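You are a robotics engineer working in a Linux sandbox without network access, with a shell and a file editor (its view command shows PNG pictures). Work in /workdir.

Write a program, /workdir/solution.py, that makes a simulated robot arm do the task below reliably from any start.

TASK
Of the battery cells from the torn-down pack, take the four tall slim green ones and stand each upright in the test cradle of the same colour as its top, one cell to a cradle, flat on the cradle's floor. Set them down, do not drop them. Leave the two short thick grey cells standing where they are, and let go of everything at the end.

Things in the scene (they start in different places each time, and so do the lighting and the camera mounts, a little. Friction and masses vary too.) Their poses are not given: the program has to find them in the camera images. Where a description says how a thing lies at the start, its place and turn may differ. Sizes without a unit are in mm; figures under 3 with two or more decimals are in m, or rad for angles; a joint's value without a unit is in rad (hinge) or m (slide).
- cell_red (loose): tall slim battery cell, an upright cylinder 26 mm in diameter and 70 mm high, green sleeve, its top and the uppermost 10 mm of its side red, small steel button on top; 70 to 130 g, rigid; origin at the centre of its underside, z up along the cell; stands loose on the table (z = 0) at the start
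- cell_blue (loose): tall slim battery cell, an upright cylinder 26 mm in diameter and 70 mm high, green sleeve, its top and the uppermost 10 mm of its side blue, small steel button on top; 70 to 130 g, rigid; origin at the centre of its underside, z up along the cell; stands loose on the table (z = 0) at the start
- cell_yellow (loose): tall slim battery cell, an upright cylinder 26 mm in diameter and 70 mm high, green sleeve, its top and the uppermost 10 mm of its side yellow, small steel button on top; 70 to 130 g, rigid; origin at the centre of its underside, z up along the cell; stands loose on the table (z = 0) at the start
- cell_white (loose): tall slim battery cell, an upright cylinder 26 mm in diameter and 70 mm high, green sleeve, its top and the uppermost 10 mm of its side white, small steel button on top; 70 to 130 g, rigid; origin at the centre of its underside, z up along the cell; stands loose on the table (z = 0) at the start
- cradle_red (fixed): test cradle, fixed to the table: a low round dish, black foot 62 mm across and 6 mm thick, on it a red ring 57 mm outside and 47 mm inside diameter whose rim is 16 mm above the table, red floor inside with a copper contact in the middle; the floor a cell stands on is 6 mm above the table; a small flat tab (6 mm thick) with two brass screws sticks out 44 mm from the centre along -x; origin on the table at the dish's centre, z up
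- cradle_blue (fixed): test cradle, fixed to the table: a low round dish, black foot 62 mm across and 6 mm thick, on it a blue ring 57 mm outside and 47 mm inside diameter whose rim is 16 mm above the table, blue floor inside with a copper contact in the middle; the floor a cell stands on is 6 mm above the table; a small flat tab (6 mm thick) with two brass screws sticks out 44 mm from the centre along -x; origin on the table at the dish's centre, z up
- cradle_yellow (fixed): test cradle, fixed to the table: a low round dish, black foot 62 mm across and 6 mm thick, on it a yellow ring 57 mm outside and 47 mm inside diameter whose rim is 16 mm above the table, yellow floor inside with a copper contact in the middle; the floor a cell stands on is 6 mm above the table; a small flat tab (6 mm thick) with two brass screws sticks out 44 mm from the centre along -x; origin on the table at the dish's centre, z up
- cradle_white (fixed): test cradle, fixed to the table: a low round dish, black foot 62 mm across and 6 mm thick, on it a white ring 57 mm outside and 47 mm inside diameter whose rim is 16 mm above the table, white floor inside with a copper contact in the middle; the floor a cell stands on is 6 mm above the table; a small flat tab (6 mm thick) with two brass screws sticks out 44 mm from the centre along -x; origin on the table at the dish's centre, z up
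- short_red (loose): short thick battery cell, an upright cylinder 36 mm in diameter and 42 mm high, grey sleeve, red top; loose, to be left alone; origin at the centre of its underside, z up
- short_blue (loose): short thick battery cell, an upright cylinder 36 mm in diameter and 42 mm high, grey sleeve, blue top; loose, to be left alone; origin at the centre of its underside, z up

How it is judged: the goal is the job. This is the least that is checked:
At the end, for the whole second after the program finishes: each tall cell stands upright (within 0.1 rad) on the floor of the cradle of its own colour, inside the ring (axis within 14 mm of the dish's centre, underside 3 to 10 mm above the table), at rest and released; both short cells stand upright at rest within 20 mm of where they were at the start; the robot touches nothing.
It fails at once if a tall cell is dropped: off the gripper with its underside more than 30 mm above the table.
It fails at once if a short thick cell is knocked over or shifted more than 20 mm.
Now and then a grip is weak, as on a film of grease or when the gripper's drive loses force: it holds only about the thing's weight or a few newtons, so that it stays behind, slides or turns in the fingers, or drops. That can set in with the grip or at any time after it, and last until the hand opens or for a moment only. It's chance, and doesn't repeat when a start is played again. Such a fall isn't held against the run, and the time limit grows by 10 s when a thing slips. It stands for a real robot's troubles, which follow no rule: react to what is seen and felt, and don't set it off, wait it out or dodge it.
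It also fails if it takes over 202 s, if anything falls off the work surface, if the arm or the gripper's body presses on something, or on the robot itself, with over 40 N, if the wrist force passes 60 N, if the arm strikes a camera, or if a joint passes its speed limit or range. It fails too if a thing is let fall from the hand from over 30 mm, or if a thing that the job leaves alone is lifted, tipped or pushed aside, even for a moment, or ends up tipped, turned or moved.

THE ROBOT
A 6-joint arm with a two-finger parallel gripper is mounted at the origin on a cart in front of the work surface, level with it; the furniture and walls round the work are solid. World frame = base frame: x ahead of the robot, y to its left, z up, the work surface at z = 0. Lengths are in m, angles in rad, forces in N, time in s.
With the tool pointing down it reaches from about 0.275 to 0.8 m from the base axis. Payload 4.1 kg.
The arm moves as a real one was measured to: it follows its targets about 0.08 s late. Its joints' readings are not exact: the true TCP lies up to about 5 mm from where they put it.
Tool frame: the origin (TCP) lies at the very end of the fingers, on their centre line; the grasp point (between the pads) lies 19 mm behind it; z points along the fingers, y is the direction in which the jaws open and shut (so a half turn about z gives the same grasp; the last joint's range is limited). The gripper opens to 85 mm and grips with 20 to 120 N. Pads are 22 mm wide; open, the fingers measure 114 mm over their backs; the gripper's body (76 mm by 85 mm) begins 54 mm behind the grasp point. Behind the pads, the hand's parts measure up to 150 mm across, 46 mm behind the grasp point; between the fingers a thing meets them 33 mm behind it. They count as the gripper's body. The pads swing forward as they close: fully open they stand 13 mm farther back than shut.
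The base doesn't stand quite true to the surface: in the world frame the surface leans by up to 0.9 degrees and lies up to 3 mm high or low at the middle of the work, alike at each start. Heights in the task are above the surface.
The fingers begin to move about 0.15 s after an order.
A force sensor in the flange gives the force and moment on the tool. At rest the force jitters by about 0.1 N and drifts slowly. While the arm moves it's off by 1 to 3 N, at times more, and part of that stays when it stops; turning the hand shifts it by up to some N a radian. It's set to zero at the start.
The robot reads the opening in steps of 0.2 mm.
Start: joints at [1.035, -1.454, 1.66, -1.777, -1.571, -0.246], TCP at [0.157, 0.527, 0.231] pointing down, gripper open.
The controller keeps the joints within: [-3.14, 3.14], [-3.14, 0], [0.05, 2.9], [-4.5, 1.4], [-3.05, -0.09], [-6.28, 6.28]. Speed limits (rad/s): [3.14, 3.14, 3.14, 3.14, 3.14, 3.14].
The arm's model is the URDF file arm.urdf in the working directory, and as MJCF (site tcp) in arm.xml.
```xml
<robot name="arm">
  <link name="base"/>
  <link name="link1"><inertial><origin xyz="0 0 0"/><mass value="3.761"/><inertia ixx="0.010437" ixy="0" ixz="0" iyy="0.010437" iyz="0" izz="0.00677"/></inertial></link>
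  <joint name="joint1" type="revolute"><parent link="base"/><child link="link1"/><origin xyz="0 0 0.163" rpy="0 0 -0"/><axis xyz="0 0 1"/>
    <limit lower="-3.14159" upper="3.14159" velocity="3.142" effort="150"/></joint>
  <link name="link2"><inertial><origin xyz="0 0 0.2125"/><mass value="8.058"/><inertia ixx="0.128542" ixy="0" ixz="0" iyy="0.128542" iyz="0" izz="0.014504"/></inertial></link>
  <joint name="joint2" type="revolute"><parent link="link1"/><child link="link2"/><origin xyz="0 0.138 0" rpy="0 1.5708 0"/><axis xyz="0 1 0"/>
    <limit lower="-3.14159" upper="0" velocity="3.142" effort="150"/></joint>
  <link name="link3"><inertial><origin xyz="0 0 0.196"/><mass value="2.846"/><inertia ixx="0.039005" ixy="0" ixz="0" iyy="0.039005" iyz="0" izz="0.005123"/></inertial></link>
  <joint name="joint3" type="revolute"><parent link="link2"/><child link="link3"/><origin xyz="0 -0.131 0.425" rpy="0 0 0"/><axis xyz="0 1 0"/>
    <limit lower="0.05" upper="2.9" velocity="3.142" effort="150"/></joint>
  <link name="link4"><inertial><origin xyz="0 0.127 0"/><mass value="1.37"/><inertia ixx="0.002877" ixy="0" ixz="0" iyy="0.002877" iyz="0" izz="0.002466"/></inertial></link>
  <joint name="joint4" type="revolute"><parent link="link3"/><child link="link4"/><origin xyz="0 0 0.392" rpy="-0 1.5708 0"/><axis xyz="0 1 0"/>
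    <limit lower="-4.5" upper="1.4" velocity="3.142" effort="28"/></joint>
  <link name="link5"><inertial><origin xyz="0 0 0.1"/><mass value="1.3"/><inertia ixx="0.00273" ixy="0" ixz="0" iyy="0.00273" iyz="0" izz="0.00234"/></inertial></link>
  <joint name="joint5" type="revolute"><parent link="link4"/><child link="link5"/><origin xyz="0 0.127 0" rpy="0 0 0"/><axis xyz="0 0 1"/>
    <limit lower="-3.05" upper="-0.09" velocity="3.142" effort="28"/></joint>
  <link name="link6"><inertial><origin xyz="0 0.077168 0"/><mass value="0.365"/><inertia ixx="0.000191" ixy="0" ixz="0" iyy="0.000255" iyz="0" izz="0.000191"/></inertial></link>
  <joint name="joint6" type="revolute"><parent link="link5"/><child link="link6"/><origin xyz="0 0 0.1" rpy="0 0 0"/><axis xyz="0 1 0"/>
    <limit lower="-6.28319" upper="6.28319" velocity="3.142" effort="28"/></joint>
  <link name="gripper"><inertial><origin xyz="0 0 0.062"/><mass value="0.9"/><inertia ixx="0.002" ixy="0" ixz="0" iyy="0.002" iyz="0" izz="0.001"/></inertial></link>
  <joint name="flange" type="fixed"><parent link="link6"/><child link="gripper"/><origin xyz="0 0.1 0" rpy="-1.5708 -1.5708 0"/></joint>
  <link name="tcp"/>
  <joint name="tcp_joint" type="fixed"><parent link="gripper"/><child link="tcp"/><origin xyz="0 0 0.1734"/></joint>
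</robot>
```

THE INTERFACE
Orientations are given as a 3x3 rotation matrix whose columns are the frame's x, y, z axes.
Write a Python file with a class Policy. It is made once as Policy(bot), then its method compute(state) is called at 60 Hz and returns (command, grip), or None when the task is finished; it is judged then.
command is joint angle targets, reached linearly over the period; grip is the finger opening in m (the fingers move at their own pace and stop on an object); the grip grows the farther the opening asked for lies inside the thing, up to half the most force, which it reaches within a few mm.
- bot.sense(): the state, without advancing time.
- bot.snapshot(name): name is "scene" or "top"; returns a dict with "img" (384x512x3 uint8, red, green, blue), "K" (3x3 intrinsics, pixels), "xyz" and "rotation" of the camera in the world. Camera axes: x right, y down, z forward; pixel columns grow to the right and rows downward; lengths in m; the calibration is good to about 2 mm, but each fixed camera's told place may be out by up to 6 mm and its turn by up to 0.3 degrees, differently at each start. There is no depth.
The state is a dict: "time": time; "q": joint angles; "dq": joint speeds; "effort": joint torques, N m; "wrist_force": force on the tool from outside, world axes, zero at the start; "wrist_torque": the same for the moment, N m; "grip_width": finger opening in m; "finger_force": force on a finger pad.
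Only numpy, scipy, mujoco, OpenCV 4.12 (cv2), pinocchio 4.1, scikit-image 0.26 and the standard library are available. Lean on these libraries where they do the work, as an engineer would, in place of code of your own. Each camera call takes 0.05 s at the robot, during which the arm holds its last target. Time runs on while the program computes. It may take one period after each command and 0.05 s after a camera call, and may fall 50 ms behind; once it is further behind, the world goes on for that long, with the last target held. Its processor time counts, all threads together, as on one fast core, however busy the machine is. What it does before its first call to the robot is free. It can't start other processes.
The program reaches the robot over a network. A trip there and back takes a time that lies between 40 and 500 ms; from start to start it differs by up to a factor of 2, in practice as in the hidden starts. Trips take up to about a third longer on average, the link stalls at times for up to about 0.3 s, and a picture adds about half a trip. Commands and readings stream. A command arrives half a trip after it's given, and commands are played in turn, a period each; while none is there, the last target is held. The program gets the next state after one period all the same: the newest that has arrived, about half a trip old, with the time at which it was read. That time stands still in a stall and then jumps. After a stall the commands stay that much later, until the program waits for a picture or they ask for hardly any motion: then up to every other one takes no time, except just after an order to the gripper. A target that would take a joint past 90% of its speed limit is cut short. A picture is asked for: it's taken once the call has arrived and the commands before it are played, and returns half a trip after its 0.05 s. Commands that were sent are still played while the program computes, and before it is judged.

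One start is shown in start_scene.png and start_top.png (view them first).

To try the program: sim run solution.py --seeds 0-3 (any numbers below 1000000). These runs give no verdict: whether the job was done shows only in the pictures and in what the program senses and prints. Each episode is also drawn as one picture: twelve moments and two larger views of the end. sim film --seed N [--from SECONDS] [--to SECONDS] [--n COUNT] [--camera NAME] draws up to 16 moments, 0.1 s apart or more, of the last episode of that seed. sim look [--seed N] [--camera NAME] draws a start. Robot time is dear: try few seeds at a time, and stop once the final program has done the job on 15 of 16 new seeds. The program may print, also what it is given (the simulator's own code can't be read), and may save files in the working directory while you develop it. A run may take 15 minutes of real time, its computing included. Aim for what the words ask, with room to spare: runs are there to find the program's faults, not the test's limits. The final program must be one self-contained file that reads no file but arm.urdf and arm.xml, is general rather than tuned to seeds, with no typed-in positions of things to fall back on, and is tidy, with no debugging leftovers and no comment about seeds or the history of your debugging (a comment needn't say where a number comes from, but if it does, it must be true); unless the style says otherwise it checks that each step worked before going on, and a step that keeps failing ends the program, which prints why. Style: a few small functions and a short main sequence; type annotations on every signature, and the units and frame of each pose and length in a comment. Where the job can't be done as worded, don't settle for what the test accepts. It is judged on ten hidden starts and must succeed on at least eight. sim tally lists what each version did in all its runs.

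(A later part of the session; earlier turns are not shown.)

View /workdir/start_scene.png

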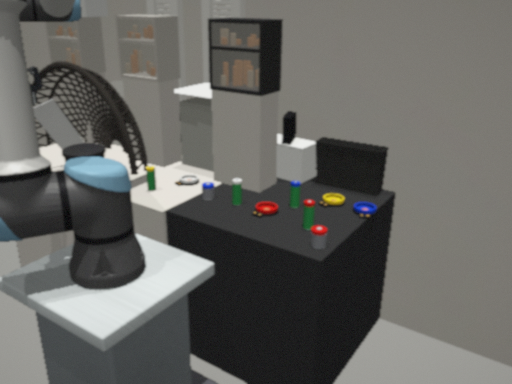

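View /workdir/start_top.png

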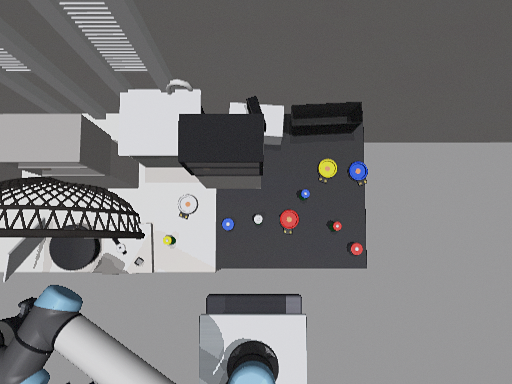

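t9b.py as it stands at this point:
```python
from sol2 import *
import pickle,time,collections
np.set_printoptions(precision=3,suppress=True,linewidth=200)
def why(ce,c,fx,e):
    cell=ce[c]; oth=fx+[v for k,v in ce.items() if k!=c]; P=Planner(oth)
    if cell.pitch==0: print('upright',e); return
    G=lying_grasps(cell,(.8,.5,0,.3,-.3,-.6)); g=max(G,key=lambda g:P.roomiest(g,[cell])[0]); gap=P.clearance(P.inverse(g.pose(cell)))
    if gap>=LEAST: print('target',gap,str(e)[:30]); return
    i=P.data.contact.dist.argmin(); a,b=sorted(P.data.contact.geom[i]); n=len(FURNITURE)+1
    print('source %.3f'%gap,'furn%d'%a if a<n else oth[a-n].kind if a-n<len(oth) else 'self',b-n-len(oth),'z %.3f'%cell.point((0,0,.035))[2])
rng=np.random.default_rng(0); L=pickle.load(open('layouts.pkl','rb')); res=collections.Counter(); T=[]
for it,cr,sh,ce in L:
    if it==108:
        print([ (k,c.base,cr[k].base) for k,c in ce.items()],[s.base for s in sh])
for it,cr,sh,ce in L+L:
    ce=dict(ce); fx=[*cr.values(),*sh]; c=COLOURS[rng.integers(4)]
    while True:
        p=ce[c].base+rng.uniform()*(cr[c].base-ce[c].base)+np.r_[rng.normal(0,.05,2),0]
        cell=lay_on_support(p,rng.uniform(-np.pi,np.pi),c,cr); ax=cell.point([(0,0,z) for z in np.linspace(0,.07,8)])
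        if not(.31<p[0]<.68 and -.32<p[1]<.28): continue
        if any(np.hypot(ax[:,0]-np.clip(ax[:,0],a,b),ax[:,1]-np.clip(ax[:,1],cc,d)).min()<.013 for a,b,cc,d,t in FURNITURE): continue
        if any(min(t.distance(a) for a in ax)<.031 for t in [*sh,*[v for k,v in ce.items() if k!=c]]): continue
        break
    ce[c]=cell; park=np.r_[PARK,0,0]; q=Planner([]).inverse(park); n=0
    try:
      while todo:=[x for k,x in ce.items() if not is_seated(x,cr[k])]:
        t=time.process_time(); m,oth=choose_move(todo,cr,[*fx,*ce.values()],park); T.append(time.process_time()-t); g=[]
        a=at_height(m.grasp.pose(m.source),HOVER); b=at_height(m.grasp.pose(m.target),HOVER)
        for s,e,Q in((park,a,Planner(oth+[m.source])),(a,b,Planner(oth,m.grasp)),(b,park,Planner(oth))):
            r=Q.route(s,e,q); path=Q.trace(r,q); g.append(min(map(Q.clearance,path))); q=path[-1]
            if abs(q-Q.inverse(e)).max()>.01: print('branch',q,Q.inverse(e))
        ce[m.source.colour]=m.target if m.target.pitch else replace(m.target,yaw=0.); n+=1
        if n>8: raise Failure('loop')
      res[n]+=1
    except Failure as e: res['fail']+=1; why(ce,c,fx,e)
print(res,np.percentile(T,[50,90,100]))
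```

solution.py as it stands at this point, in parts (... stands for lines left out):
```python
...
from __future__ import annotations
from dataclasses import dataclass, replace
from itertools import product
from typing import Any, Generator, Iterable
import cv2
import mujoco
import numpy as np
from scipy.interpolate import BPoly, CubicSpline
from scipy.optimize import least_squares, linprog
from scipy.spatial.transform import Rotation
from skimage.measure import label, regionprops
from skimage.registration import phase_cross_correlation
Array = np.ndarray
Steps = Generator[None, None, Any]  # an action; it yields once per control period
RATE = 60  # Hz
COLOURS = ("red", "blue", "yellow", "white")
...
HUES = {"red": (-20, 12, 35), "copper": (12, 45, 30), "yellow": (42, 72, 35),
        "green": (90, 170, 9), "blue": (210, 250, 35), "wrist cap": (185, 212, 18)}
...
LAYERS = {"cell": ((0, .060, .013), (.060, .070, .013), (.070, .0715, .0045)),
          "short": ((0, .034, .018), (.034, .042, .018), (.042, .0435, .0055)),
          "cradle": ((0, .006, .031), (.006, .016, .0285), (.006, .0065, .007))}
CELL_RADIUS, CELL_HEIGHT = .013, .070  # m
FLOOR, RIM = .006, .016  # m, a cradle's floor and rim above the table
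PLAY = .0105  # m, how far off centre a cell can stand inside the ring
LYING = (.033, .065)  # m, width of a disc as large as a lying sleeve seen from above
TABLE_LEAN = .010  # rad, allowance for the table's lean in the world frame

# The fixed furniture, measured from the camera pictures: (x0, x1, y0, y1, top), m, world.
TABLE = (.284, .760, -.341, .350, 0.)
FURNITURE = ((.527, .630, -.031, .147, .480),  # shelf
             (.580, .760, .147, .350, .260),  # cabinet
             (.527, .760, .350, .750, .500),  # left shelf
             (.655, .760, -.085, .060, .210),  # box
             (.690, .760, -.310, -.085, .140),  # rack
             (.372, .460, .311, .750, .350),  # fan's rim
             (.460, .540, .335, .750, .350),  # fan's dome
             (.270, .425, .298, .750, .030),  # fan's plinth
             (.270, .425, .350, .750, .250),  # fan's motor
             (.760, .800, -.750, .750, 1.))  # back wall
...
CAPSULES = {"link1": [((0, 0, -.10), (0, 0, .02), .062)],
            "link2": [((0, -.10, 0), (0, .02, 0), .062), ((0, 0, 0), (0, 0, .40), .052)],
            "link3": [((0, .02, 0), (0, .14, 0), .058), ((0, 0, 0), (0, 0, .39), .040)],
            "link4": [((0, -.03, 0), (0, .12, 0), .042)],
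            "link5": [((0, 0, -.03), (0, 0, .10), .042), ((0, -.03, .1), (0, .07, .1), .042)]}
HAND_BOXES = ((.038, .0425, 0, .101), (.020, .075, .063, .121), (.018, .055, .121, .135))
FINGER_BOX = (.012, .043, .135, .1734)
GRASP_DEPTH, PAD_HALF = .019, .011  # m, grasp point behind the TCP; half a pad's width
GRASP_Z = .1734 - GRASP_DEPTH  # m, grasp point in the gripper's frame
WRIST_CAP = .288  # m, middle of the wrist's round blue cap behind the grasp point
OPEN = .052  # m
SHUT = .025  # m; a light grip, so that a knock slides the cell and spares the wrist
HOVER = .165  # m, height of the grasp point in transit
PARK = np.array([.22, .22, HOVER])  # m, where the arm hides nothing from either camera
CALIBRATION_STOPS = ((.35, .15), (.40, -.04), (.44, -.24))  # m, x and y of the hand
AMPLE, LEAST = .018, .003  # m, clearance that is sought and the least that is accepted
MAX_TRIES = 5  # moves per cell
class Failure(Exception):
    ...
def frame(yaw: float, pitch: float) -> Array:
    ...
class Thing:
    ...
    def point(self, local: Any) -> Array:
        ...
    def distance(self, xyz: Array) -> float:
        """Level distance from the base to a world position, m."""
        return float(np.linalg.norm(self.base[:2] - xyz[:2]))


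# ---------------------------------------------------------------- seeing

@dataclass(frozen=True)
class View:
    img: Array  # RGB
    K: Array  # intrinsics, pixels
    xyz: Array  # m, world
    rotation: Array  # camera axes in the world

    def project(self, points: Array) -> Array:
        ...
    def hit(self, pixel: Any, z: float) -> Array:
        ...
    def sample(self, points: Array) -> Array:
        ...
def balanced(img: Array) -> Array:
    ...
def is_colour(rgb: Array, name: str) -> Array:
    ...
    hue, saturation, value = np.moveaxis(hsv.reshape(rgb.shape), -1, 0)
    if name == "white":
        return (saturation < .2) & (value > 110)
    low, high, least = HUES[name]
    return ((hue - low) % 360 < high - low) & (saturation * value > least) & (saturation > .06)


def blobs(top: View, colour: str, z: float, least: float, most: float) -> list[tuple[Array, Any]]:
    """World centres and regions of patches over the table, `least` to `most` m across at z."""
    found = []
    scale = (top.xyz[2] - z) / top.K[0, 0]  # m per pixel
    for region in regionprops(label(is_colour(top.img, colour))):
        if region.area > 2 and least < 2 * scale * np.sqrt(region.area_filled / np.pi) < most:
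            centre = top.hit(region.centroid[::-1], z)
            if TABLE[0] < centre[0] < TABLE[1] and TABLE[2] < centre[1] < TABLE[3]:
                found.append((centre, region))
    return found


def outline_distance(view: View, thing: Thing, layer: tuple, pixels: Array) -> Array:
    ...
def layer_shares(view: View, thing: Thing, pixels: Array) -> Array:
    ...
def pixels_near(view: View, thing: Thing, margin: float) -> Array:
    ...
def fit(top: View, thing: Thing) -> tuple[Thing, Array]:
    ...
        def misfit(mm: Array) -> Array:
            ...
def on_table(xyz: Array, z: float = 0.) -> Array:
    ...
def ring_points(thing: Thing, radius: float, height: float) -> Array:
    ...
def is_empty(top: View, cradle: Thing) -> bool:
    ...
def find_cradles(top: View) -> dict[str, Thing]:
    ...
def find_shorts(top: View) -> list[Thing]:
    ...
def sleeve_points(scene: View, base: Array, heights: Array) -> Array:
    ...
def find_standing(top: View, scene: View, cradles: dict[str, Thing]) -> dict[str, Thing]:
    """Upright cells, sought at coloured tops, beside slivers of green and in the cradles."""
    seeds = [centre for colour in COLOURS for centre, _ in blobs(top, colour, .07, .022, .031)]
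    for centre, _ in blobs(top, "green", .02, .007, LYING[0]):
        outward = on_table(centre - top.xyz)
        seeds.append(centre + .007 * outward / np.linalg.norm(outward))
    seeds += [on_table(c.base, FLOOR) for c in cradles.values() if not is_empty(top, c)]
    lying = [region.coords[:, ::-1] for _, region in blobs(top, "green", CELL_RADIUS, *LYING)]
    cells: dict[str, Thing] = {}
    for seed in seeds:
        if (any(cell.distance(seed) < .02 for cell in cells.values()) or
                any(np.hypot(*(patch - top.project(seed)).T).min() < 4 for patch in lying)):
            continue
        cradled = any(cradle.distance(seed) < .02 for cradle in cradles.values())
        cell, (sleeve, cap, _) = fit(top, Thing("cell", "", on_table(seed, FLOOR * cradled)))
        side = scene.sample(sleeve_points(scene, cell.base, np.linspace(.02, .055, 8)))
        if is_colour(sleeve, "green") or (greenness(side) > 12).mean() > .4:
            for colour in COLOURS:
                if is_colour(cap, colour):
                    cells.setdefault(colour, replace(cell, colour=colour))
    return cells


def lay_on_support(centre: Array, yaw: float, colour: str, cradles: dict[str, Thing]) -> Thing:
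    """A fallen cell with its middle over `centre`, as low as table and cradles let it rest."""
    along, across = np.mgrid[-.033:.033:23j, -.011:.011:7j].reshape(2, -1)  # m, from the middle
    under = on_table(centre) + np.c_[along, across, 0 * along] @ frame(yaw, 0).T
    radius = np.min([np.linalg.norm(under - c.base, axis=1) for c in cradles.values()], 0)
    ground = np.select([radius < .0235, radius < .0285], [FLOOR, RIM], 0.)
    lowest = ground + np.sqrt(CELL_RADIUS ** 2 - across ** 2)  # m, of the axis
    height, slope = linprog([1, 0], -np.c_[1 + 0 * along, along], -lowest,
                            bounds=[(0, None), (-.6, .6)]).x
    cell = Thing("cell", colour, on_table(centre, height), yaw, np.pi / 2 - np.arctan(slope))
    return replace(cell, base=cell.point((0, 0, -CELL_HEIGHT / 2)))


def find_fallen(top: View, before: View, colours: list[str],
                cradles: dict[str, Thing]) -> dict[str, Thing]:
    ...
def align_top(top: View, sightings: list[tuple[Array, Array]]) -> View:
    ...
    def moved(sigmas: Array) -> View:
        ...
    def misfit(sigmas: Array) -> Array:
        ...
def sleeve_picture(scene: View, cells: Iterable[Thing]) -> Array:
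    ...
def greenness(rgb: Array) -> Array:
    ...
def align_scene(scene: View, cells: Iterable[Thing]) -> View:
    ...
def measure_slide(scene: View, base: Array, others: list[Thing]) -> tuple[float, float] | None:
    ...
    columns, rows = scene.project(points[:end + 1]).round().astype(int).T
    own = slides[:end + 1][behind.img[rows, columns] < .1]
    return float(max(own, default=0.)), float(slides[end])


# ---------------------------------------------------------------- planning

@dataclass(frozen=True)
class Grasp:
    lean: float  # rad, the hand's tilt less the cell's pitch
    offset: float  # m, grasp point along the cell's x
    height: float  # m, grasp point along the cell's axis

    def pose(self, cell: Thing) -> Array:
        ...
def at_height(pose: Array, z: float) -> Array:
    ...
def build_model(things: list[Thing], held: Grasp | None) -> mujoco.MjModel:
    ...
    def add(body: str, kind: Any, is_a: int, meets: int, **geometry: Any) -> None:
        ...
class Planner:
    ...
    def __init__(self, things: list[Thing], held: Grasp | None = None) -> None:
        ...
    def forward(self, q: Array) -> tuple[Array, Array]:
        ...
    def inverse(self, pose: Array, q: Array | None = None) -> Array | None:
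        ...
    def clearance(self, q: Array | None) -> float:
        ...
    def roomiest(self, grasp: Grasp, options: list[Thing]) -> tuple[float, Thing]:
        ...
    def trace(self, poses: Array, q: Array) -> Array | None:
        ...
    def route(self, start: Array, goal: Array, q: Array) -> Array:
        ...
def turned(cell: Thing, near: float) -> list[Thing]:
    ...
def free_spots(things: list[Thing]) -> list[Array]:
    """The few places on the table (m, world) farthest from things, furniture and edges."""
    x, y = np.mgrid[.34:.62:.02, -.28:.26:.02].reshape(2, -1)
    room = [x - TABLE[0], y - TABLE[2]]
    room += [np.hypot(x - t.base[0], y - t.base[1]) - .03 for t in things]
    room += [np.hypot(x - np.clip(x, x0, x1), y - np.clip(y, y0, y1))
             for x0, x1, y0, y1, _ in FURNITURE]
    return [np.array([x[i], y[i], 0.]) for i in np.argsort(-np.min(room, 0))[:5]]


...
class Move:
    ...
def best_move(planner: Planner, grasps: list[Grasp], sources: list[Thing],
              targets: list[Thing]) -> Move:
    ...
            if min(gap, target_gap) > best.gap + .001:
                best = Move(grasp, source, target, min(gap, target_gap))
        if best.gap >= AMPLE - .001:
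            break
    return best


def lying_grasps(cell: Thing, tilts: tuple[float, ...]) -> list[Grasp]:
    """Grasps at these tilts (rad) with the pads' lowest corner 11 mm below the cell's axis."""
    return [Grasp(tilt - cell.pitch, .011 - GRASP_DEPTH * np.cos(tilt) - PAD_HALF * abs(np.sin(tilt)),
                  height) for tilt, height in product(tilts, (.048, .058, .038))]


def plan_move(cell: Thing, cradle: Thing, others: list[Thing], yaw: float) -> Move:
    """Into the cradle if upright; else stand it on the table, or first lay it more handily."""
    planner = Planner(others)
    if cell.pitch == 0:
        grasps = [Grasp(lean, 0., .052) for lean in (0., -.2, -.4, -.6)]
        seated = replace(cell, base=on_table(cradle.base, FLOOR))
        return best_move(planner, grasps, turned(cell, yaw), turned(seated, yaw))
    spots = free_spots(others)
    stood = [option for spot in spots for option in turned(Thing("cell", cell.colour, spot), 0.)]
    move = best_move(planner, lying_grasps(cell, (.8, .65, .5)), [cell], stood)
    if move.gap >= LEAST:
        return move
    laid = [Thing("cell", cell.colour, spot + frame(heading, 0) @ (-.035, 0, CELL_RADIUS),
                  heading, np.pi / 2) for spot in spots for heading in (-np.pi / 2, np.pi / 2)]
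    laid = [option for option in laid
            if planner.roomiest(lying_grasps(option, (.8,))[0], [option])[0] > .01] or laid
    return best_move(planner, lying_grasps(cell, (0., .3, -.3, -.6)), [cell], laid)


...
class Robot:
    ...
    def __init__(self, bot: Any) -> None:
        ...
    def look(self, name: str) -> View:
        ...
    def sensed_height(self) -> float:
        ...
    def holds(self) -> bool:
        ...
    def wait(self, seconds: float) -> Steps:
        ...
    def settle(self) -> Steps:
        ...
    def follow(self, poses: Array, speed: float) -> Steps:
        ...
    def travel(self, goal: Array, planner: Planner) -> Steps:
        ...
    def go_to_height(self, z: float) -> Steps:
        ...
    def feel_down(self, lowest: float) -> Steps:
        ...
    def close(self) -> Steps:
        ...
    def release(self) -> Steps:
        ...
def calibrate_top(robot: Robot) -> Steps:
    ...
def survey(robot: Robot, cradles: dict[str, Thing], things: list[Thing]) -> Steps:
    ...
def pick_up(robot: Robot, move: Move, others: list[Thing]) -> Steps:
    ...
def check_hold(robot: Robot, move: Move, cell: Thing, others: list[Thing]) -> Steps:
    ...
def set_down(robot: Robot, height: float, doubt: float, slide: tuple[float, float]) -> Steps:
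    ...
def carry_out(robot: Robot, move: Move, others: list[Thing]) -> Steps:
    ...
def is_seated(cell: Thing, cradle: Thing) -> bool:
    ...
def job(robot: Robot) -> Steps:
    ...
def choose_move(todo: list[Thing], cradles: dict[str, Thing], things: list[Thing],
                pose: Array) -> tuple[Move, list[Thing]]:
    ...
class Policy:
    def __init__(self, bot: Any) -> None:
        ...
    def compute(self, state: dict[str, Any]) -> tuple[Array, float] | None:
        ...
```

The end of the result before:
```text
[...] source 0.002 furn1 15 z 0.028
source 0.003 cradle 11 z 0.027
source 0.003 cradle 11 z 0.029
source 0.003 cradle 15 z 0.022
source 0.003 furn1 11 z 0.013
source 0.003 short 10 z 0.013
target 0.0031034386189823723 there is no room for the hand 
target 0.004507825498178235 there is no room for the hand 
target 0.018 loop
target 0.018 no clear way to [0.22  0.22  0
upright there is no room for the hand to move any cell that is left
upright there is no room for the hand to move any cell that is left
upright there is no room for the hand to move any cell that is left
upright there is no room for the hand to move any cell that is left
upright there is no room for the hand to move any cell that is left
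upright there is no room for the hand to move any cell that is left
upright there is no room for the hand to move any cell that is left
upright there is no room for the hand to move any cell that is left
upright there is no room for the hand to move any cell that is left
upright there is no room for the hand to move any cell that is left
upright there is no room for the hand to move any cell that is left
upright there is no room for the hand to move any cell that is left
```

```bash
cd /workdir; python - <<'E'
s=open('sol2.py').read()
a=s.index("def lying_grasps("); b=s.index("def plan_move(")
s=s[:a]+'''def lying_grasps(cell: Thing, tilts: tuple[float, ...], heights: tuple[float, ...]) -> list[Grasp]:
    """Grasps of a lying cell at these tilts of the hand (rad) and places along its axis (m)."""
    return [Grasp(tilt - cell.pitch, bite - GRASP_DEPTH * np.cos(tilt) - PAD_HALF * abs(np.sin(tilt)),
                  height)  # bite: m that the pads' lowest corner reaches below the axis
            for bite, tilt, height in product((.011, .007), tilts, heights)]


'''+s[b:]
s=s.replace("lying_grasps(cell, (.8, .65, .5))","lying_grasps(cell, (.8, .65, .5), (.05, .06, .04))")
s=s.replace("lying_grasps(option, (.8,))","lying_grasps(option, (.8,), (.05,))")
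s=s.replace("""    return best_move(planner, lying_grasps(cell, (0., .3, -.3, -.6)), [cell], laid)""","""    grasps = lying_grasps(cell, (0., .4, -.4, .8, -.8), (.035, .048, .022, .062, .008))
    return best_move(planner, grasps, [cell], laid)""")
open('sol2.py','w').write(s)
s=open('t9b.py').read()
s=s.replace("lying_grasps(cell,(.8,.5,0,.3,-.3,-.6))","lying_grasps(cell,(0., .4, -.4, .8, -.8), (.035, .048, .022, .062, .008))").replace("print('upright',e)","print('upright',[(x.base,cr[k].base,plan_move(x,cr[k],[t for t in fx+list(ce.values()) if t is not x],0).gap) for k,x in ce.items() if not is_seated(x,cr[k])])")
open('t9b.py','w').write(s)
E
OMP_NUM_THREADS=1 python t9b.py | sort | grep -v "^source"; sim run solution.py --seeds 4-11 | grep -v "DBG move" | cut -c1-170
```

```text
Counter({5: 95, 6: 93, 'fail': 54}) [0.014 0.08  0.269]
[('red', array([ 0.523, -0.155,  0.   ]), array([ 0.635, -0.246,  0.   ])), ('blue', array([0.403, 0.261, 0.   ]), array([ 0.411, -0.125,  0.   ])), ('yellow', array([ 0.656, -0.161,  0.   ]), array([ 0.444, -0.002,  0.   ])), ('white', array([0.409, 0.208, 0.   ]), array([ 0.479, -0.306,  0.   ]))] [array([ 0.344, -0.278,  0.   ]), array([ 0.482, -0.078,  0.   ])]
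target 0.003250759615328766 there is no room for the hand 
target 0.00937410831660464 there is no room for the hand 
target 0.018 loop
target 0.018 loop
target 0.018 no clear way to [0.22  0.22  0
upright [(array([0.749, 0.128, 0.   ]), array([0.35 , 0.261, 0.   ]), -0.05107429311580199)]
upright [(array([0.751, 0.122, 0.   ]), array([ 0.636, -0.282,  0.   ]), -0.049014152937511844)]
upright [(array([0.751, 0.123, 0.   ]), array([ 0.442, -0.267,  0.   ]), -0.049182414130228246)]
upright [(array([0.751, 0.123, 0.   ]), array([ 0.442, -0.267,  0.   ]), -0.049182414130228246)]
upright [(array([0.753, 0.123, 0.   ]), array([ 0.48 , -0.169,  0.   ]), -0.04704350036461032)]
upright [(array([0.753, 0.123, 0.   ]), array([ 0.48 , -0.169,  0.   ]), -0.04704350036461032)]
upright [(array([0.753, 0.124, 0.   ]), array([ 0.357, -0.289,  0.   ]), -0.047414113807311274)]
upright [(array([0.753, 0.124, 0.   ]), array([ 0.357, -0.289,  0.   ]), -0.047414113807311274)]
upright [(array([0.754, 0.124, 0.   ]), array([0.403, 0.245, 0.   ]), -0.04633145510601085)]
upright [(array([0.754, 0.124, 0.   ]), array([0.403, 0.245, 0.   ]), -0.04633145510601085)]
upright [(array([0.754, 0.124, 0.   ]), array([0.431, 0.021, 0.   ]), -0.04668237877387967)]
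upright [(array([0.754, 0.127, 0.   ]), array([ 0.402, -0.142,  0.   ]), -0.046251727645254946)]
upright [(array([0.755, 0.127, 0.   ]), array([ 0.61 , -0.307,  0.   ]), -0.04513760208945846)]
upright [(array([0.755, 0.127, 0.   ]), array([ 0.61 , -0.307,  0.   ]), -0.04513760208945846)]
upright [(array([0.762, 0.134, 0.   ]), array([ 0.492, -0.264,  0.   ]), -0.04408611187342389)]
seed 4: ran (72.32 s, 0.64 s of it while the program computed)
  peaks (forces smoothed over 0.04 s; joint_speed as a share of its limit): {'wrist_N': 18.47, 'joint_speed': 0.43}
  printed:
    DBG hold (-0.0029999999999999923, -0.0029999999999999923) 21.089728474617004 0.0255 10.3833
    DBG hold (-0.0009999999999999905, -0.0009999999999999905) 21.097030341625214 0.0255 11.9917
    DBG contact 1.0 [ 0.601 -0.162  0.058  0.     0.   ] 15.3167
    DBG hold (-0.0029999999999999923, -0.0029999999999999923) 21.099914610385895 0.0255 24.875
    DBG hold (-0.0029999999999999923, -0.0029999999999999923) 21.10397905111313 0.0255 26.225
    DBG contact 1.1 [0.399 0.23  0.058 0.785 0.   ] 29.3333
    DBG hold (-0.0029999999999999923, -0.0029999999999999923) 21.128346920013428 0.0255 38.0917
    DBG hold (0.0, 0.025000000000000033) 21.137869656085968 0.0255 40.65
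    DBG contact -2.4 [ 0.485 -0.234  0.054 -0.524  0.   ] 52.525
    DBG hold (-0.0009999999999999905, -0.0009999999999999905) 21.104748845100403 0.0255 62.35
    DBG hold (-0.0029999999999999923, -0.0029999999999999923) 21.115132570266724 0.0255 63.6667
    DBG contact 0.8 [ 0.424 -0.004  0.058  0.     0.   ] 66.85
    All four cells stand in their cradles; mm off centre: {'blue': 2.4, 'red': 3.3, 'yellow': 1.5, 'white': 0.8}
seed 5: ran (84.98 s, 0.66 s of it while the program computed)
  peaks (forces smoothed over 0.04 s; joint_speed as a share of its limit): {'wrist_N': 18.23, 'joint_speed': 0.47}
  printed:
    DBG hold (-0.0019999999999999914, -0.0019999999999999914) 21.133455634117126 0.0255 12.2583
    DBG hold (-0.0009999999999999905, -0.0009999999999999905) 21.14705353975296 0.0255 13.9583
    DBG contact -0.3 [ 0.52  -0.282  0.057  0.     0.   ] 18.7417
    DBG hold (-0.0029999999999999923, -0.0029999999999999923) 21.092590391635895 0.0255 29.7083
    DBG hold (1.0408340855860843e-17, 1.0408340855860843e-17) 21.09176516532898 0.0255 32.725
    DBG contact -2.0 [ 0.591 -0.195  0.055  1.047  0.   ] 39.4667
    DBG hold (-0.0019999999999999914, -0.0019999999999999914) 21.104721128940582 0.0255 50.3167
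    DBG hold (-0.0029999999999999923, -0.0029999999999999923) 21.11910492181778 0.0255 52.6667
    DBG contact -2.2 [ 0.397 -0.247  0.055  0.     0.   ] 59.375
    DBG hold (0.0010000000000000113, 0.0010000000000000113) 21.122579276561737 0.0255 71.05
    DBG hold (-0.0009999999999999905, -0.0009999999999999905) 21.128152012825012 0.0255 73.4417
    DBG contact 0.8 [ 0.456 -0.008  0.058 -0.262  0.   ] 78.6583
    All four cells stand in their cradles; mm off centre: {'blue': 1.9, 'red': 0.9, 'white': 2.3, 'yellow': 1.7}
seed 6: ran (65.82 s, 0.69 s of it while the program computed)
  peaks (forces smoothed over 0.04 s; joint_speed as a share of its limit): {'wrist_N': 19.92, 'joint_speed': 0.45}
  printed:
    DBG hold (-0.0019999999999999914, -0.0019999999999999914) 21.09957128763199 0.0255 10.5667
    DBG hold (-0.0029999999999999923, -0.0029999999999999923) 21.107667088508606 0.0255 11.6583
    DBG contact 0.3 [ 0.455 -0.107  0.057  0.     0.   ] 14.9167
    DBG hold (-0.0029999999999999923, -0.0029999999999999923) 21.146042346954346 0.0255 24.05
    DBG hold (-0.0019999999999999914, -0.0019999999999999914) 21.15342289209366 0.0255 25.975
    DBG contact -1.5 [ 0.479 -0.262  0.055  0.     0.   ] 30.325
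    DBG hold (-0.0029999999999999923, -0.0029999999999999923) 21.63005232810974 0.0255 39.85
    DBG hold (-0.003999999999999993, -0.003999999999999993) 21.636248230934143 0.0255 41.3917
    DBG contact 0.5 [ 0.405  0.231  0.057  0.785 -0.4  ] 44.7583
    DBG hold (-0.0009999999999999905, -0.0009999999999999905) 21.097070574760437 0.0255 54.2167
    DBG hold (-0.0019999999999999914, -0.0019999999999999914) 21.098032593727112 0.0255 55.775
    DBG contact -0.6 [ 0.351 -0.28   0.056  0.     0.   ] 59.575
    All four cells stand in their cradles; mm off centre: {'yellow': 1.5, 'blue': 0.3, 'white': 1.6, 'red': 1.0}
seed 7: ran (71.68 s, 0.77 s of it while the program computed)
  peaks (forces smoothed over 0.04 s; joint_speed as a share of its limit): {'wrist_N': 16.38, 'joint_speed': 0.45}
  printed:
    DBG hold (-0.0029999999999999923, -0.0029999999999999923) 21.233802437782288 0.0255 10.975
    DBG hold (-0.0019999999999999914, -0.0019999999999999914) 21.26366436481476 0.0255 12.5583
    DBG contact -0.8 [ 0.38  -0.191  0.056 -0.262 -0.2  ] 16.4
    DBG hold (-0.004999999999999994, -0.004999999999999994) 21.100024580955505 0.0255 25.6833
    DBG hold (-0.0009999999999999905, -0.0009999999999999905) 21.09730303287506 0.0255 28.575
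    DBG contact -2.5 [ 0.585 -0.326  0.054  0.785  0.   ] 33.85
    DBG hold (-0.0029999999999999923, -0.0029999999999999923) 21.107551753520966 0.0255 44.0667
    DBG hold (1.0408340855860843e-17, 1.0408340855860843e-17) 21.11459791660309 0.0255 45.85
    DBG contact -1.1 [ 0.495 -0.255  0.056  0.     0.   ] 49.9833
    DBG hold (0.0010000000000000113, 0.0010000000000000113) 21.229567229747772 0.0255 60.5167
    DBG hold (-0.0019999999999999914, -0.0019999999999999914) 21.231299936771393 0.0255 62.15
    DBG contact -0.0 [ 0.468 -0.124  0.057  0.    -0.2  ] 65.775
    All four cells stand in their cradles; mm off centre: {'red': 2.3, 'blue': 0.8, 'white': 0.3, 'yellow': 0.6}
seed 8: ran (76.81 s, 0.68 s of it while the program computed)
  peaks (forces smoothed over 0.04 s; joint_speed as a share of its limit): {'wrist_N': 22.49, 'joint_speed': 0.49}
  printed:
    DBG hold (-0.0019999999999999914, -0.0019999999999999914) 21.10399067401886 0.0255 11.4083
    DBG hold (-0.0019999999999999914, -0.0019999999999999914) 21.10634297132492 0.0255 12.6167
    DBG contact 0.1 [ 0.5   -0.181  0.057  0.     0.   ] 16.3333
    DBG hold (-0.0019999999999999914, -0.0019999999999999914) 21.207052767276764 0.0255 26.9583
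    DBG hold (-0.003999999999999993, -0.003999999999999993) 21.201635599136353 0.0255 29.45
    DBG contact -2.7 [ 0.36  -0.224  0.054  1.571 -0.2  ] 35.425
    DBG hold (-0.0019999999999999914, -0.0019999999999999914) 21.116723120212555 0.0255 46.5333
    DBG hold (-0.0019999999999999914, -0.0019999999999999914) 21.124892234802246 0.0255 48.5333
    DBG contact -1.4 [ 0.467 -0.303  0.055  0.     0.   ] 53.4917
    DBG hold (-0.0019999999999999914, -0.0019999999999999914) 21.10805779695511 0.0255 64.75
    DBG hold (1.0408340855860843e-17, 1.0408340855860843e-17) 21.115342676639557 0.0255 66.025
    DBG contact -0.5 [ 0.577 -0.259  0.056  0.262  0.   ] 69.9833
    All four cells stand in their cradles; mm off centre: {'yellow': 1.2, 'blue': 1.1, 'white': 1.7, 'red': 1.1}
seed 9: ran (70.6 s, 0.66 s of it while the program computed)
  peaks (forces smoothed over 0.04 s; joint_speed as a share of its limit): {'wrist_N': 18.2, 'joint_speed': 0.48}
  printed:
    DBG hold (1.0408340855860843e-17, 1.0408340855860843e-17) 21.100538671016693 0.0255 10.7667
    DBG hold (-0.0019999999999999914, -0.0019999999999999914) 21.107904016971588 0.0255 12.025
    DBG contact 0.5 [ 0.494 -0.141  0.057  0.     0.   ] 15.5083
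    DBG hold (-0.003999999999999993, -0.003999999999999993) 21.131899058818817 0.0255 24.9417
    DBG hold (1.0408340855860843e-17, 1.0408340855860843e-17) 21.144398152828217 0.0255 27.3
    DBG contact -1.0 [ 0.626 -0.259  0.056  0.     0.   ] 31.9667
    DBG hold (-0.0029999999999999923, -0.0029999999999999923) 21.11303687095642 0.0255 43.1833
    DBG hold (-0.0019999999999999914, -0.0019999999999999914) 21.118007004261017 0.0255 44.8583
    DBG contact -1.1 [ 0.384 -0.271  0.056 -2.88   0.   ] 49.1583
    DBG hold (-0.0019999999999999914, -0.0019999999999999914) 21.11814647912979 0.0255 59.6167
    DBG hold (-0.003999999999999993, -0.003999999999999993) 21.146870255470276 0.0255 61.65
    DBG contact 2.3 [0.423 0.2   0.059 0.    0.   ] 65.25
    All four cells stand in their cradles; mm off centre: {'yellow': 2.5, 'blue': 1.8, 'white': 1.8, 'red': 1.6}
seed 10: ran (71.37 s, 0.63 s of it while the program computed)
  peaks (forces smoothed over 0.04 s; joint_speed as a share of its limit): {'wrist_N': 17.62, 'joint_speed': 0.46}
  printed:
    DBG hold (-0.0029999999999999923, -0.0029999999999999923) 21.114268898963928 0.0255 11.4833
    DBG hold (-0.0029999999999999923, -0.0029999999999999923) 21.11784428358078 0.0255 13.6833
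    DBG contact 2.2 [0.466 0.176 0.059 0.    0.   ] 17.5833
    DBG hold (-0.004999999999999994, -0.004999999999999994) 21.228433549404144 0.0255 26.6
    DBG hold (-0.003999999999999993, -0.003999999999999993) 21.22921049594879 0.0255 28.4167
    DBG contact 1.5 [ 0.384  0.257  0.058  1.309 -0.2  ] 32.0917
    DBG hold (-0.0029999999999999923, -0.0029999999999999923) 21.107152104377747 0.0255 42.3417
    DBG hold (-0.0019999999999999914, -0.0019999999999999914) 21.111470460891724 0.0255 43.7917
    DBG contact -0.6 [ 0.422 -0.25   0.056  0.     0.   ] 48.1083
    DBG hold (-0.0019999999999999914, -0.0019999999999999914) 21.10166162252426 0.0255 58.9583
    DBG hold (1.0408340855860843e-17, 1.0408340855860843e-17) 21.09910011291504 0.0255 60.6667
    DBG contact 0.8 [ 0.563 -0.237  0.058  0.     0.   ] 64.6
    All four cells stand in their cradles; mm off centre: {'red': 1.1, 'yellow': 2.7, 'blue': 1.3, 'white': 3.9}
seed 11: ran (73.72 s, 0.66 s of it while the program computed)
  peaks (forces smoothed over 0.04 s; joint_speed as a share of its limit): {'wrist_N': 17.93, 'joint_speed': 0.45}
  printed:
    DBG hold (-0.0019999999999999914, -0.0019999999999999914) 21.10961616039276 0.0255 12.025
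    DBG hold (1.0408340855860843e-17, 1.0408340855860843e-17) 21.096033453941345 0.0255 13.6667
    DBG contact 0.7 [ 0.598 -0.195  0.057 -0.524  0.   ] 17.775
    DBG hold (-0.005999999999999995, -0.005999999999999995) 21.10414981842041 0.0255 28.5083
    DBG hold (-0.004999999999999994, -0.004999999999999994) 21.099442541599274 0.0255 30.1
    DBG contact -0.5 [0.451 0.158 0.056 0.524 0.   ] 34.5
    DBG hold (-0.0019999999999999914, -0.0019999999999999914) 21.103763580322266 0.0255 44.675
    DBG hold (-0.003999999999999993, -0.003999999999999993) 21.111148595809937 0.0255 46.05
    DBG contact 0.1 [ 0.422 -0.159  0.057  0.262  0.   ] 50.1167
    DBG hold (1.0408340855860843e-17, 1.0408340855860843e-17) 21.102511882781982 0.0255 61.225
    DBG hold (-0.0029999999999999923, -0.0029999999999999923) 21.11500382423401 0.0255 63.2667
    DBG contact 1.3 [0.43  0.019 0.058 0.    0.   ] 67.7917
    All four cells stand in their cradles; mm off centre: {'yellow': 2.1, 'red': 0.4, 'white': 1.3, 'blue': 0.8}
seed 4 drawn, picture: /workdir/pics/film_33_4.png
seed 5 drawn, picture: /workdir/pics/film_33_5.png
seed 6 drawn, picture: /workdir/pics/film_33_6.png
seed 7 drawn, picture: /workdir/pics/film_33_7.png
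seed 8 drawn, picture: /workdir/pics/film_33_8.png
seed 9 drawn, picture: /workdir/pics/film_33_9.png
seed 10 drawn, picture: /workdir/pics/film_33_10.png
seed 11 drawn, picture: /workdir/pics/film_33_11.png
8 run
```

```bash
cd /workdir; cp sol2.py solution.py; python - <<'E'
s=open('solution.py').read()
s=s.replace("OPEN = .044","OPEN = .048")
s=s.replace('''def blobs(top''','''def room(x: Any, y: Any) -> Array:
    """Distance (m) from world positions to the nearest furniture or open edge of the table."""
    gaps = [np.hypot(x - np.clip(x, x0, x1), y - np.clip(y, y0, y1))
            for x0, x1, y0, y1, _ in FURNITURE]
    return np.min([*gaps, x - TABLE[0], TABLE[1] - x, y - TABLE[2], TABLE[3] - y], 0)


def blobs(top''')
s=s.replace("if TABLE[0] < centre[0] < TABLE[1] and TABLE[2] < centre[1] < TABLE[3]:","if room(*centre[:2]) > 0:")
s=s.replace("(.655, .760, -.085, .060, .210),  # box","(.655, .760, -.085, .147, .210),  # box behind the shelf")
a=s.index("    x, y = np.mgrid[.34"); b=s.index("@dataclass(frozen=True)\nclass Move")
s=s[:a]+'''    x, y = np.mgrid[TABLE[0]:TABLE[1]:.025, TABLE[2]:TABLE[3]:.025].reshape(2, -1)
    gaps = [room(x, y), *(np.hypot(x - t.base[0], y - t.base[1]) - .03 for t in things)]
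    return [np.array([x[i], y[i], 0.]) for i in np.argsort(-np.min(gaps, 0))[:8]]


'''+s[b:]
a=s.index("    cells: dict[str, Thing] = {}\n    for seed in seeds"); b=s.index("def lay_on_support(")
s=s[:a]+'''    found: list[tuple[float, Thing]] = []  # with how well the two cameras show a green sleeve
    for seed in seeds:
        if (any(cell.distance(seed) < .02 for _, cell in found) or
                any(np.hypot(*(patch - top.project(seed)).T).min() < 4 for patch in lying)):
            continue
        cradled = any(cradle.distance(seed) < .02 for cradle in cradles.values())
        cell, (sleeve, cap, _) = fit(top, Thing("cell", "", on_table(seed, FLOOR * cradled)))
        side = scene.sample(sleeve_points(scene, cell.base, np.linspace(.02, .055, 8)))
        green = is_colour(sleeve, "green") + (greenness(side) > 12).mean()
        found += [(green, replace(cell, colour=colour)) for colour in COLOURS
                  if green > .4 and is_colour(cap, colour)]
    return {cell.colour: cell for _, cell in sorted(found, key=lambda pair: pair[0])}


'''+s[b:]
open('solution.py','w').write(s)
E
OMP_NUM_THREADS=1 python t7.py; OMP_NUM_THREADS=1 python t8.py | cut -c1-200; sed -i 's/from sol2/from solution/' t9b.py; OMP_NUM_THREADS=1 python t9b.py | sort | grep -v "^source" | cut -c1-200
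cat > harness_tail.py <<'E'

# ---- test harness
import pickle, time
_carry, _pick, _survey_look = carry_out, pick_up, Robot.look
COUNT = [0]; PICS = []
def _look(self, name):
    v = _survey_look(self, name); PICS.append((name, self.state["time"], self.pose.copy(), replace(v, img=v.img.astype(np.float16)).__dict__))
    pickle.dump((PICS, self.cameras["top"].__dict__), open(FILE, "wb")) if name == "top" and COUNT[0] in (1, 2) and len(PICS) < 14 else None
    return v
FILE = "dbg/%d.pkl" % time.time_ns()
Robot.look = _look
def topple(robot, cell, others):
    P = Planner(others); best = None
    for yaw in np.random.default_rng(int(cell.base[0] * 1e5)).uniform(-np.pi, np.pi, 40):
        d = np.array([np.cos(yaw), np.sin(yaw), 0]); end = cell.base + .06 * d
        a = np.r_[cell.base - .034 * d + (0, 0, .076), (yaw + np.pi / 2) % np.pi - np.pi / 2, 0]; b = a + np.r_[.036 * d, 0, 0]
        if min(P.clearance(P.inverse(p)) for p in (a, b)) > .008 and room(*end[:2]) > .045 and all(t.distance(end) > .05 for t in others if t.kind != "cradle"):
            print("HARNESS topple", cell.colour, cell.base.round(3), "heading", round(yaw, 2))
            robot.opening = .005
            yield from robot.travel(at_height(a, HOVER), P); yield from robot.go_to_height(a[2])
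            yield from robot.follow(np.linspace(a, b, 5), .03); yield from robot.go_to_height(HOVER); robot.opening = OPEN
            return True
    return False
def carry_out(robot, move, others):
    if COUNT[0] == 0 and MODE == "table":
        if (yield from topple(robot, move.source, others)):
            COUNT[0] += 1; return "HARNESS toppled"
        return (yield from _carry(robot, move, others))
    r = yield from _carry(robot, move, others)
    if COUNT[0] == 0 and MODE == "cradle":
        if not (yield from topple(robot, move.target, [t for t in others if t.distance(move.target.base) > .02])): return r
    COUNT[0] += 1
    return r
def pick_up(robot, move, others):
    if MODE == "slip" and COUNT[0] == 0:
        print("HARNESS grips 18 mm high")
        return (yield from _pick(robot, replace(move, source=replace(move.source, base=move.source.base + (0, 0, .018))), others))
    if MODE == "slip" and COUNT[0] == 1:
        print("HARNESS grips above the cell's reach")
        r = yield from _pick(robot, move, others)
        yield from robot.go_to_height(move.grasp.pose(move.source)[2] + .0005); robot.opening = .03; yield from robot.wait(.5)
        yield from robot.go_to_height(HOVER); robot.opening = SHUT
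        return r
    return (yield from _pick(robot, move, others))
E
mkdir -p dbg; for m in table cradle slip; do (cat solution.py; echo "MODE='$m'"; cat harness_tail.py) > h_$m.py; done
sim run h_table.py --seeds 12-13 | cut -c1-220; sim run h_slip.py --seeds 14 | cut -c1-220;  sim run h_cradle.py --seeds 15 | cut -c1-220
```

```text
0.018 0.3111269837220809
0.018 0.3111269837220809
0.018 0.3766549705927762
0.018 0.4019950248448356
108 [ 0.656 -0.161  0.   ] [ 0.444 -0.002  0.006] [ 0.006  0.013  0.013  0.018 -0.4  ]
[[ 0.012  0.015  0.014  0.017 -0.6  ]
 [ 0.016  0.018  0.017  0.018 -0.4  ]
 [ 0.018  0.018  0.018  0.018 -0.2  ]
 [ 0.018  0.018  0.018  0.018  0.   ]] (array([-0.6, -0.4, -0.2,  0. ]), array([  9,  38,  77, 360]))
Counter({5: 115, 6: 89, 'fail': 38}) [0.016 0.085 0.405]
[('red', array([ 0.523, -0.155,  0.   ]), array([ 0.635, -0.246,  0.   ])), ('blue', array([0.403, 0.261, 0.   ]), array([ 0.411, -0.125,  0.   ])), ('yellow', array([ 0.656, -0.161,  0.   ]), array([
target 0.0033307995523056966 there is no room for the hand 
target 0.008098615796066778 there is no room for the hand 
target 0.018 loop
target 0.018 loop
target 0.018 loop
target 0.018 no clear way to [ 0.376  0.026
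seed 12: ran (91.02 s, 0.81 s of it while the program computed)
  peaks (forces smoothed over 0.04 s; joint_speed as a share of its limit): {'wrist_N': 19.65, 'joint_speed': 0.45}
  printed:
    DBG move red [ 0.513 -0.301  0.   ] 0.0 [ 0.42  -0.092  0.006] Grasp(lean=0.0, offset=0.0, height=0.052) 0.018
    HARNESS topple red [ 0.513 -0.301  0.   ] heading 2.25
    red cell: HARNESS toppled
    DBG move white [0.47  0.203 0.   ] 0.0 [ 0.405 -0.226  0.006] Grasp(lean=0.0, offset=0.0, height=0.052) 0.018
    DBG hold (-0.0029999999999999923, -0.0029999999999999923) 21.17130160331726 0.0255 19.3833
    DBG hold (-0.008999999999999998, 0.03900000000000005) 21.178485453128815 0.0255 21.6167
    DBG contact -2.5 [ 0.405 -0.226  0.054  0.     0.   ] 38.5417
    DBG move yellow [0.423 0.01  0.   ] 0.0 [ 0.62  -0.275  0.006] Grasp(lean=0.0, offset=0.0, height=0.052) 0.018
    DBG hold (-0.0029999999999999923, -0.0029999999999999923) 21.093296706676483 0.0255 48.3833
    DBG hold (1.0408340855860843e-17, 1.0408340855860843e-17) 21.108418107032776 0.0255 50.3417
    DBG contact -0.7 [ 0.62  -0.275  0.056  0.262  0.   ] 54.425
    DBG move blue [ 0.532 -0.149  0.   ] 0.0 [ 0.635 -0.171  0.006] Grasp(lean=-0.2, offset=0.0, height=0.052) 0.018
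    DBG hold (-0.0019999999999999914, -0.0019999999999999914) 21.23350203037262 0.0255 65.0
    DBG hold (-0.0009999999999999905, -0.0009999999999999905) 21.238039433956146 0.0255 66.175
    DBG contact 0.3 [ 0.635 -0.171  0.057  0.262 -0.2  ] 69.5583
    DBG move red [ 0.497 -0.282  0.   ] 0.0 [ 0.42  -0.092  0.006] Grasp(lean=0.0, offset=0.0, height=0.052) 0.018
    DBG hold (1.0408340855860843e-17, 1.0408340855860843e-17) 21.125611066818237 0.0255 80.3333
    DBG hold (-0.0019999999999999914, -0.0019999999999999914) 21.13590359687805 0.0255 81.8167
    DBG contact 0.6 [ 0.42  -0.092  0.057  0.     0.   ] 85.3
    All four cells stand in their cradles; mm off centre: {'red': 0.9, 'blue': 1.6, 'yellow': 1.7, 'white': 2.7}
seed 13: ran (93.18 s, 0.81 s of it while the program computed)
  peaks (forces smoothed over 0.04 s; joint_speed as a share of its limit): {'wrist_N': 16.64, 'joint_speed': 0.48}
  printed:
    DBG move white [ 0.427 -0.262  0.   ] 0.0 [ 0.463 -0.051  0.006] Grasp(lean=0.0, offset=0.0, height=0.052) 0.018
    HARNESS topple white [ 0.427 -0.262  0.   ] heading 1.19
    white cell: HARNESS toppled
    DBG move blue [0.428 0.079 0.   ] 0.0 [ 0.595 -0.318  0.006] Grasp(lean=0.0, offset=0.0, height=0.052) 0.018
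    DBG hold (-0.0029999999999999923, -0.0029999999999999923) 21.093665957450867 0.0255 22.3417
    DBG hold (-0.0009999999999999905, -0.0009999999999999905) 21.131376028060913 0.0255 25.15
    DBG contact -1.4 [ 0.595 -0.318  0.055  0.     0.   ] 31.475
    DBG move white [ 0.437 -0.239  0.   ] 0.0 [ 0.463 -0.051  0.006] Grasp(lean=0.0, offset=0.0, height=0.052) 0.018
    DBG hold (-0.0009999999999999905, -0.0009999999999999905) 21.10128343105316 0.0255 43.2083
    DBG hold (-0.0029999999999999923, -0.0029999999999999923) 21.116349399089813 0.0255 44.95
    DBG contact 0.9 [ 0.463 -0.051  0.058  0.     0.   ] 49.3667
    DBG move red [ 0.503 -0.22   0.   ] 0.0 [0.425 0.181 0.006] Grasp(lean=0.0, offset=0.0, height=0.052) 0.018
    DBG hold (-0.0009999999999999905, -0.0009999999999999905) 21.094957888126373 0.0255 60.1667
    DBG hold (-0.0019999999999999914, -0.0019999999999999914) 21.11498326063156 0.0255 62.8417
    DBG contact 2.1 [0.425 0.181 0.059 0.    0.   ] 67.875
    DBG move yellow [ 0.588 -0.188  0.   ] 0.0 [0.383 0.274 0.006] Grasp(lean=-0.4, offset=0.0, height=0.052) 0.0162
    DBG hold (-0.0009999999999999905, -0.0009999999999999905) 21.536331474781036 0.0255 78.2833
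    DBG hold (-0.0009999999999999905, -0.0009999999999999905) 21.576571762561798 0.0255 81.2417
    DBG contact 2.5 [ 0.383  0.274  0.059  1.571 -0.4  ] 86.2
    All four cells stand in their cradles; mm off centre: {'blue': 1.8, 'white': 1.4, 'red': 1.8, 'yellow': 2.5}
seed 12 drawn, picture: /workdir/pics/film_35_12.png
seed 13 drawn, picture: /workdir/pics/film_35_13.png
2 run
seed 14: ran (94.53 s, 0.96 s of it while the program computed)
  peaks (forces smoothed over 0.04 s; joint_speed as a share of its limit): {'wrist_N': 17.93, 'joint_speed': 0.47}
  printed:
    DBG move red [ 0.33  -0.294  0.   ] 0.0 [0.436 0.048 0.006] Grasp(lean=0.0, offset=0.0, height=0.052) 0.018
    HARNESS grips 18 mm high
    DBG hold (0.018000000000000026, 0.018000000000000026) 15.537103414535522 0.025296 10.6583
    DBG contact 18.0 [ 0.33  -0.294  0.069  0.     0.   ] 14.6833
    red cell: it slips, so it is put back
    DBG move white [0.475 0.15  0.   ] 0.0 [ 0.595 -0.323  0.006] Grasp(lean=-0.2, offset=0.0, height=0.052) 0.018
    HARNESS grips above the cell's reach
    DBG hold None 0.0 0.025092 27.05
    white cell: it is no longer in the hand
    DBG move white [0.475 0.15  0.   ] 0.0 [ 0.595 -0.323  0.006] Grasp(lean=-0.2, offset=0.0, height=0.052) 0.018
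    DBG hold (-0.003999999999999993, -0.003999999999999993) 21.274340450763702 0.0255 34.6417
    DBG hold (1.0408340855860843e-17, 1.0408340855860843e-17) 21.284899413585663 0.0255 37.3083
    DBG contact -1.9 [ 0.595 -0.323  0.055  0.    -0.2  ] 42.575
    DBG move yellow [ 0.43  -0.035  0.   ] 0.0 [0.428 0.222 0.006] Grasp(lean=0.0, offset=0.0, height=0.052) 0.018
    DBG hold (-0.0029999999999999923, -0.0029999999999999923) 21.101275384426117 0.0255 52.7
    DBG hold (-0.0029999999999999923, -0.0029999999999999923) 21.103912889957428 0.0255 54.4083
    DBG contact 1.8 [0.428 0.222 0.059 0.785 0.   ] 57.8667
    DBG move blue [ 0.553 -0.149  0.   ] 0.0 [ 0.541 -0.24   0.006] Grasp(lean=0.0, offset=0.0, height=0.052) 0.018
    DBG hold (-0.0019999999999999914, -0.0019999999999999914) 21.097869873046875 0.0255 67.425
    DBG hold (1.0408340855860843e-17, 1.0408340855860843e-17) 21.106557548046112 0.0255 68.6417
    DBG contact -0.3 [ 0.541 -0.24   0.056  0.     0.   ] 72.2083
    DBG move red [ 0.33  -0.295  0.   ] 0.0 [0.436 0.048 0.006] Grasp(lean=0.0, offset=0.0, height=0.052) 0.018
    DBG hold (-0.0009999999999999905, -0.0009999999999999905) 21.09148621559143 0.0255 83.025
    DBG hold (-0.0019999999999999914, -0.0019999999999999914) 21.105501651763916 0.0255 85.175
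    DBG contact 1.7 [0.436 0.048 0.059 0.    0.   ] 88.95
    All four cells stand in their cradles; mm off centre: {'white': 2.3, 'blue': 1.9, 'red': 0.5, 'yellow': 0.9}
seed 14 drawn, picture: /workdir/pics/film_36_14.png
1 run
seed 15: ran (84.28 s, 0.68 s of it while the program computed)
  peaks (forces smoothed over 0.04 s; joint_speed as a share of its limit): {'wrist_N': 21.67, 'joint_speed': 0.49}
  printed:
    DBG move red [ 0.512 -0.243  0.   ] 0.0 [ 0.551 -0.162  0.006] Grasp(lean=0.0, offset=0.0, height=0.052) 0.018
    DBG hold (0.0010000000000000113, 0.0010000000000000113) 21.1006960272789 0.0255 12.0583
    DBG hold (-0.0009999999999999905, -0.0009999999999999905) 21.112079322338104 0.0255 13.4
    DBG contact 0.4 [ 0.551 -0.162  0.057  0.     0.   ] 17.6167
    HARNESS topple red [ 0.551 -0.162  0.006] heading 2.96
    DBG move blue [0.345 0.261 0.   ] 0.0 [ 0.426 -0.047  0.006] Grasp(lean=-0.2, offset=0.0, height=0.052) 0.018
    DBG hold (-0.005999999999999995, -0.005999999999999995) 21.238000094890594 0.0255 33.125
    DBG hold (-0.0029999999999999923, -0.0029999999999999923) 21.219217479228973 0.0255 35.175
    DBG contact -1.8 [ 0.426 -0.047  0.055  1.571 -0.2  ] 41.0833
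    DBG move yellow [0.467 0.183 0.   ] 0.0 [ 0.464 -0.148  0.006] Grasp(lean=0.0, offset=0.0, height=0.052) 0.018
    DBG hold (-0.003999999999999993, -0.003999999999999993) 21.10043227672577 0.0255 51.95
    DBG hold (-0.0029999999999999923, -0.0029999999999999923) 21.106613874435425 0.0255 54.0667
    DBG contact -1.9 [ 0.464 -0.148  0.055  0.     0.   ] 60.2
    DBG move white [ 0.328 -0.277  0.   ] 0.0 [0.447 0.04  0.006] Grasp(lean=0.0, offset=0.0, height=0.052) 0.018
    DBG hold (0.0, 1.0408340855860843e-17) 21.090640425682068 0.0255 71.175
    DBG hold (-0.0019999999999999914, -0.0019999999999999914) 21.100505590438843 0.0255 73.3
    DBG contact 1.7 [0.447 0.04  0.059 0.262 0.   ] 78.075
    All four cells stand in their cradles; mm off centre: {'blue': 2.4, 'red': 3.9, 'yellow': 1.4, 'white': 1.9}
seed 15 drawn, picture: /workdir/pics/film_37_15.png
1 run
```

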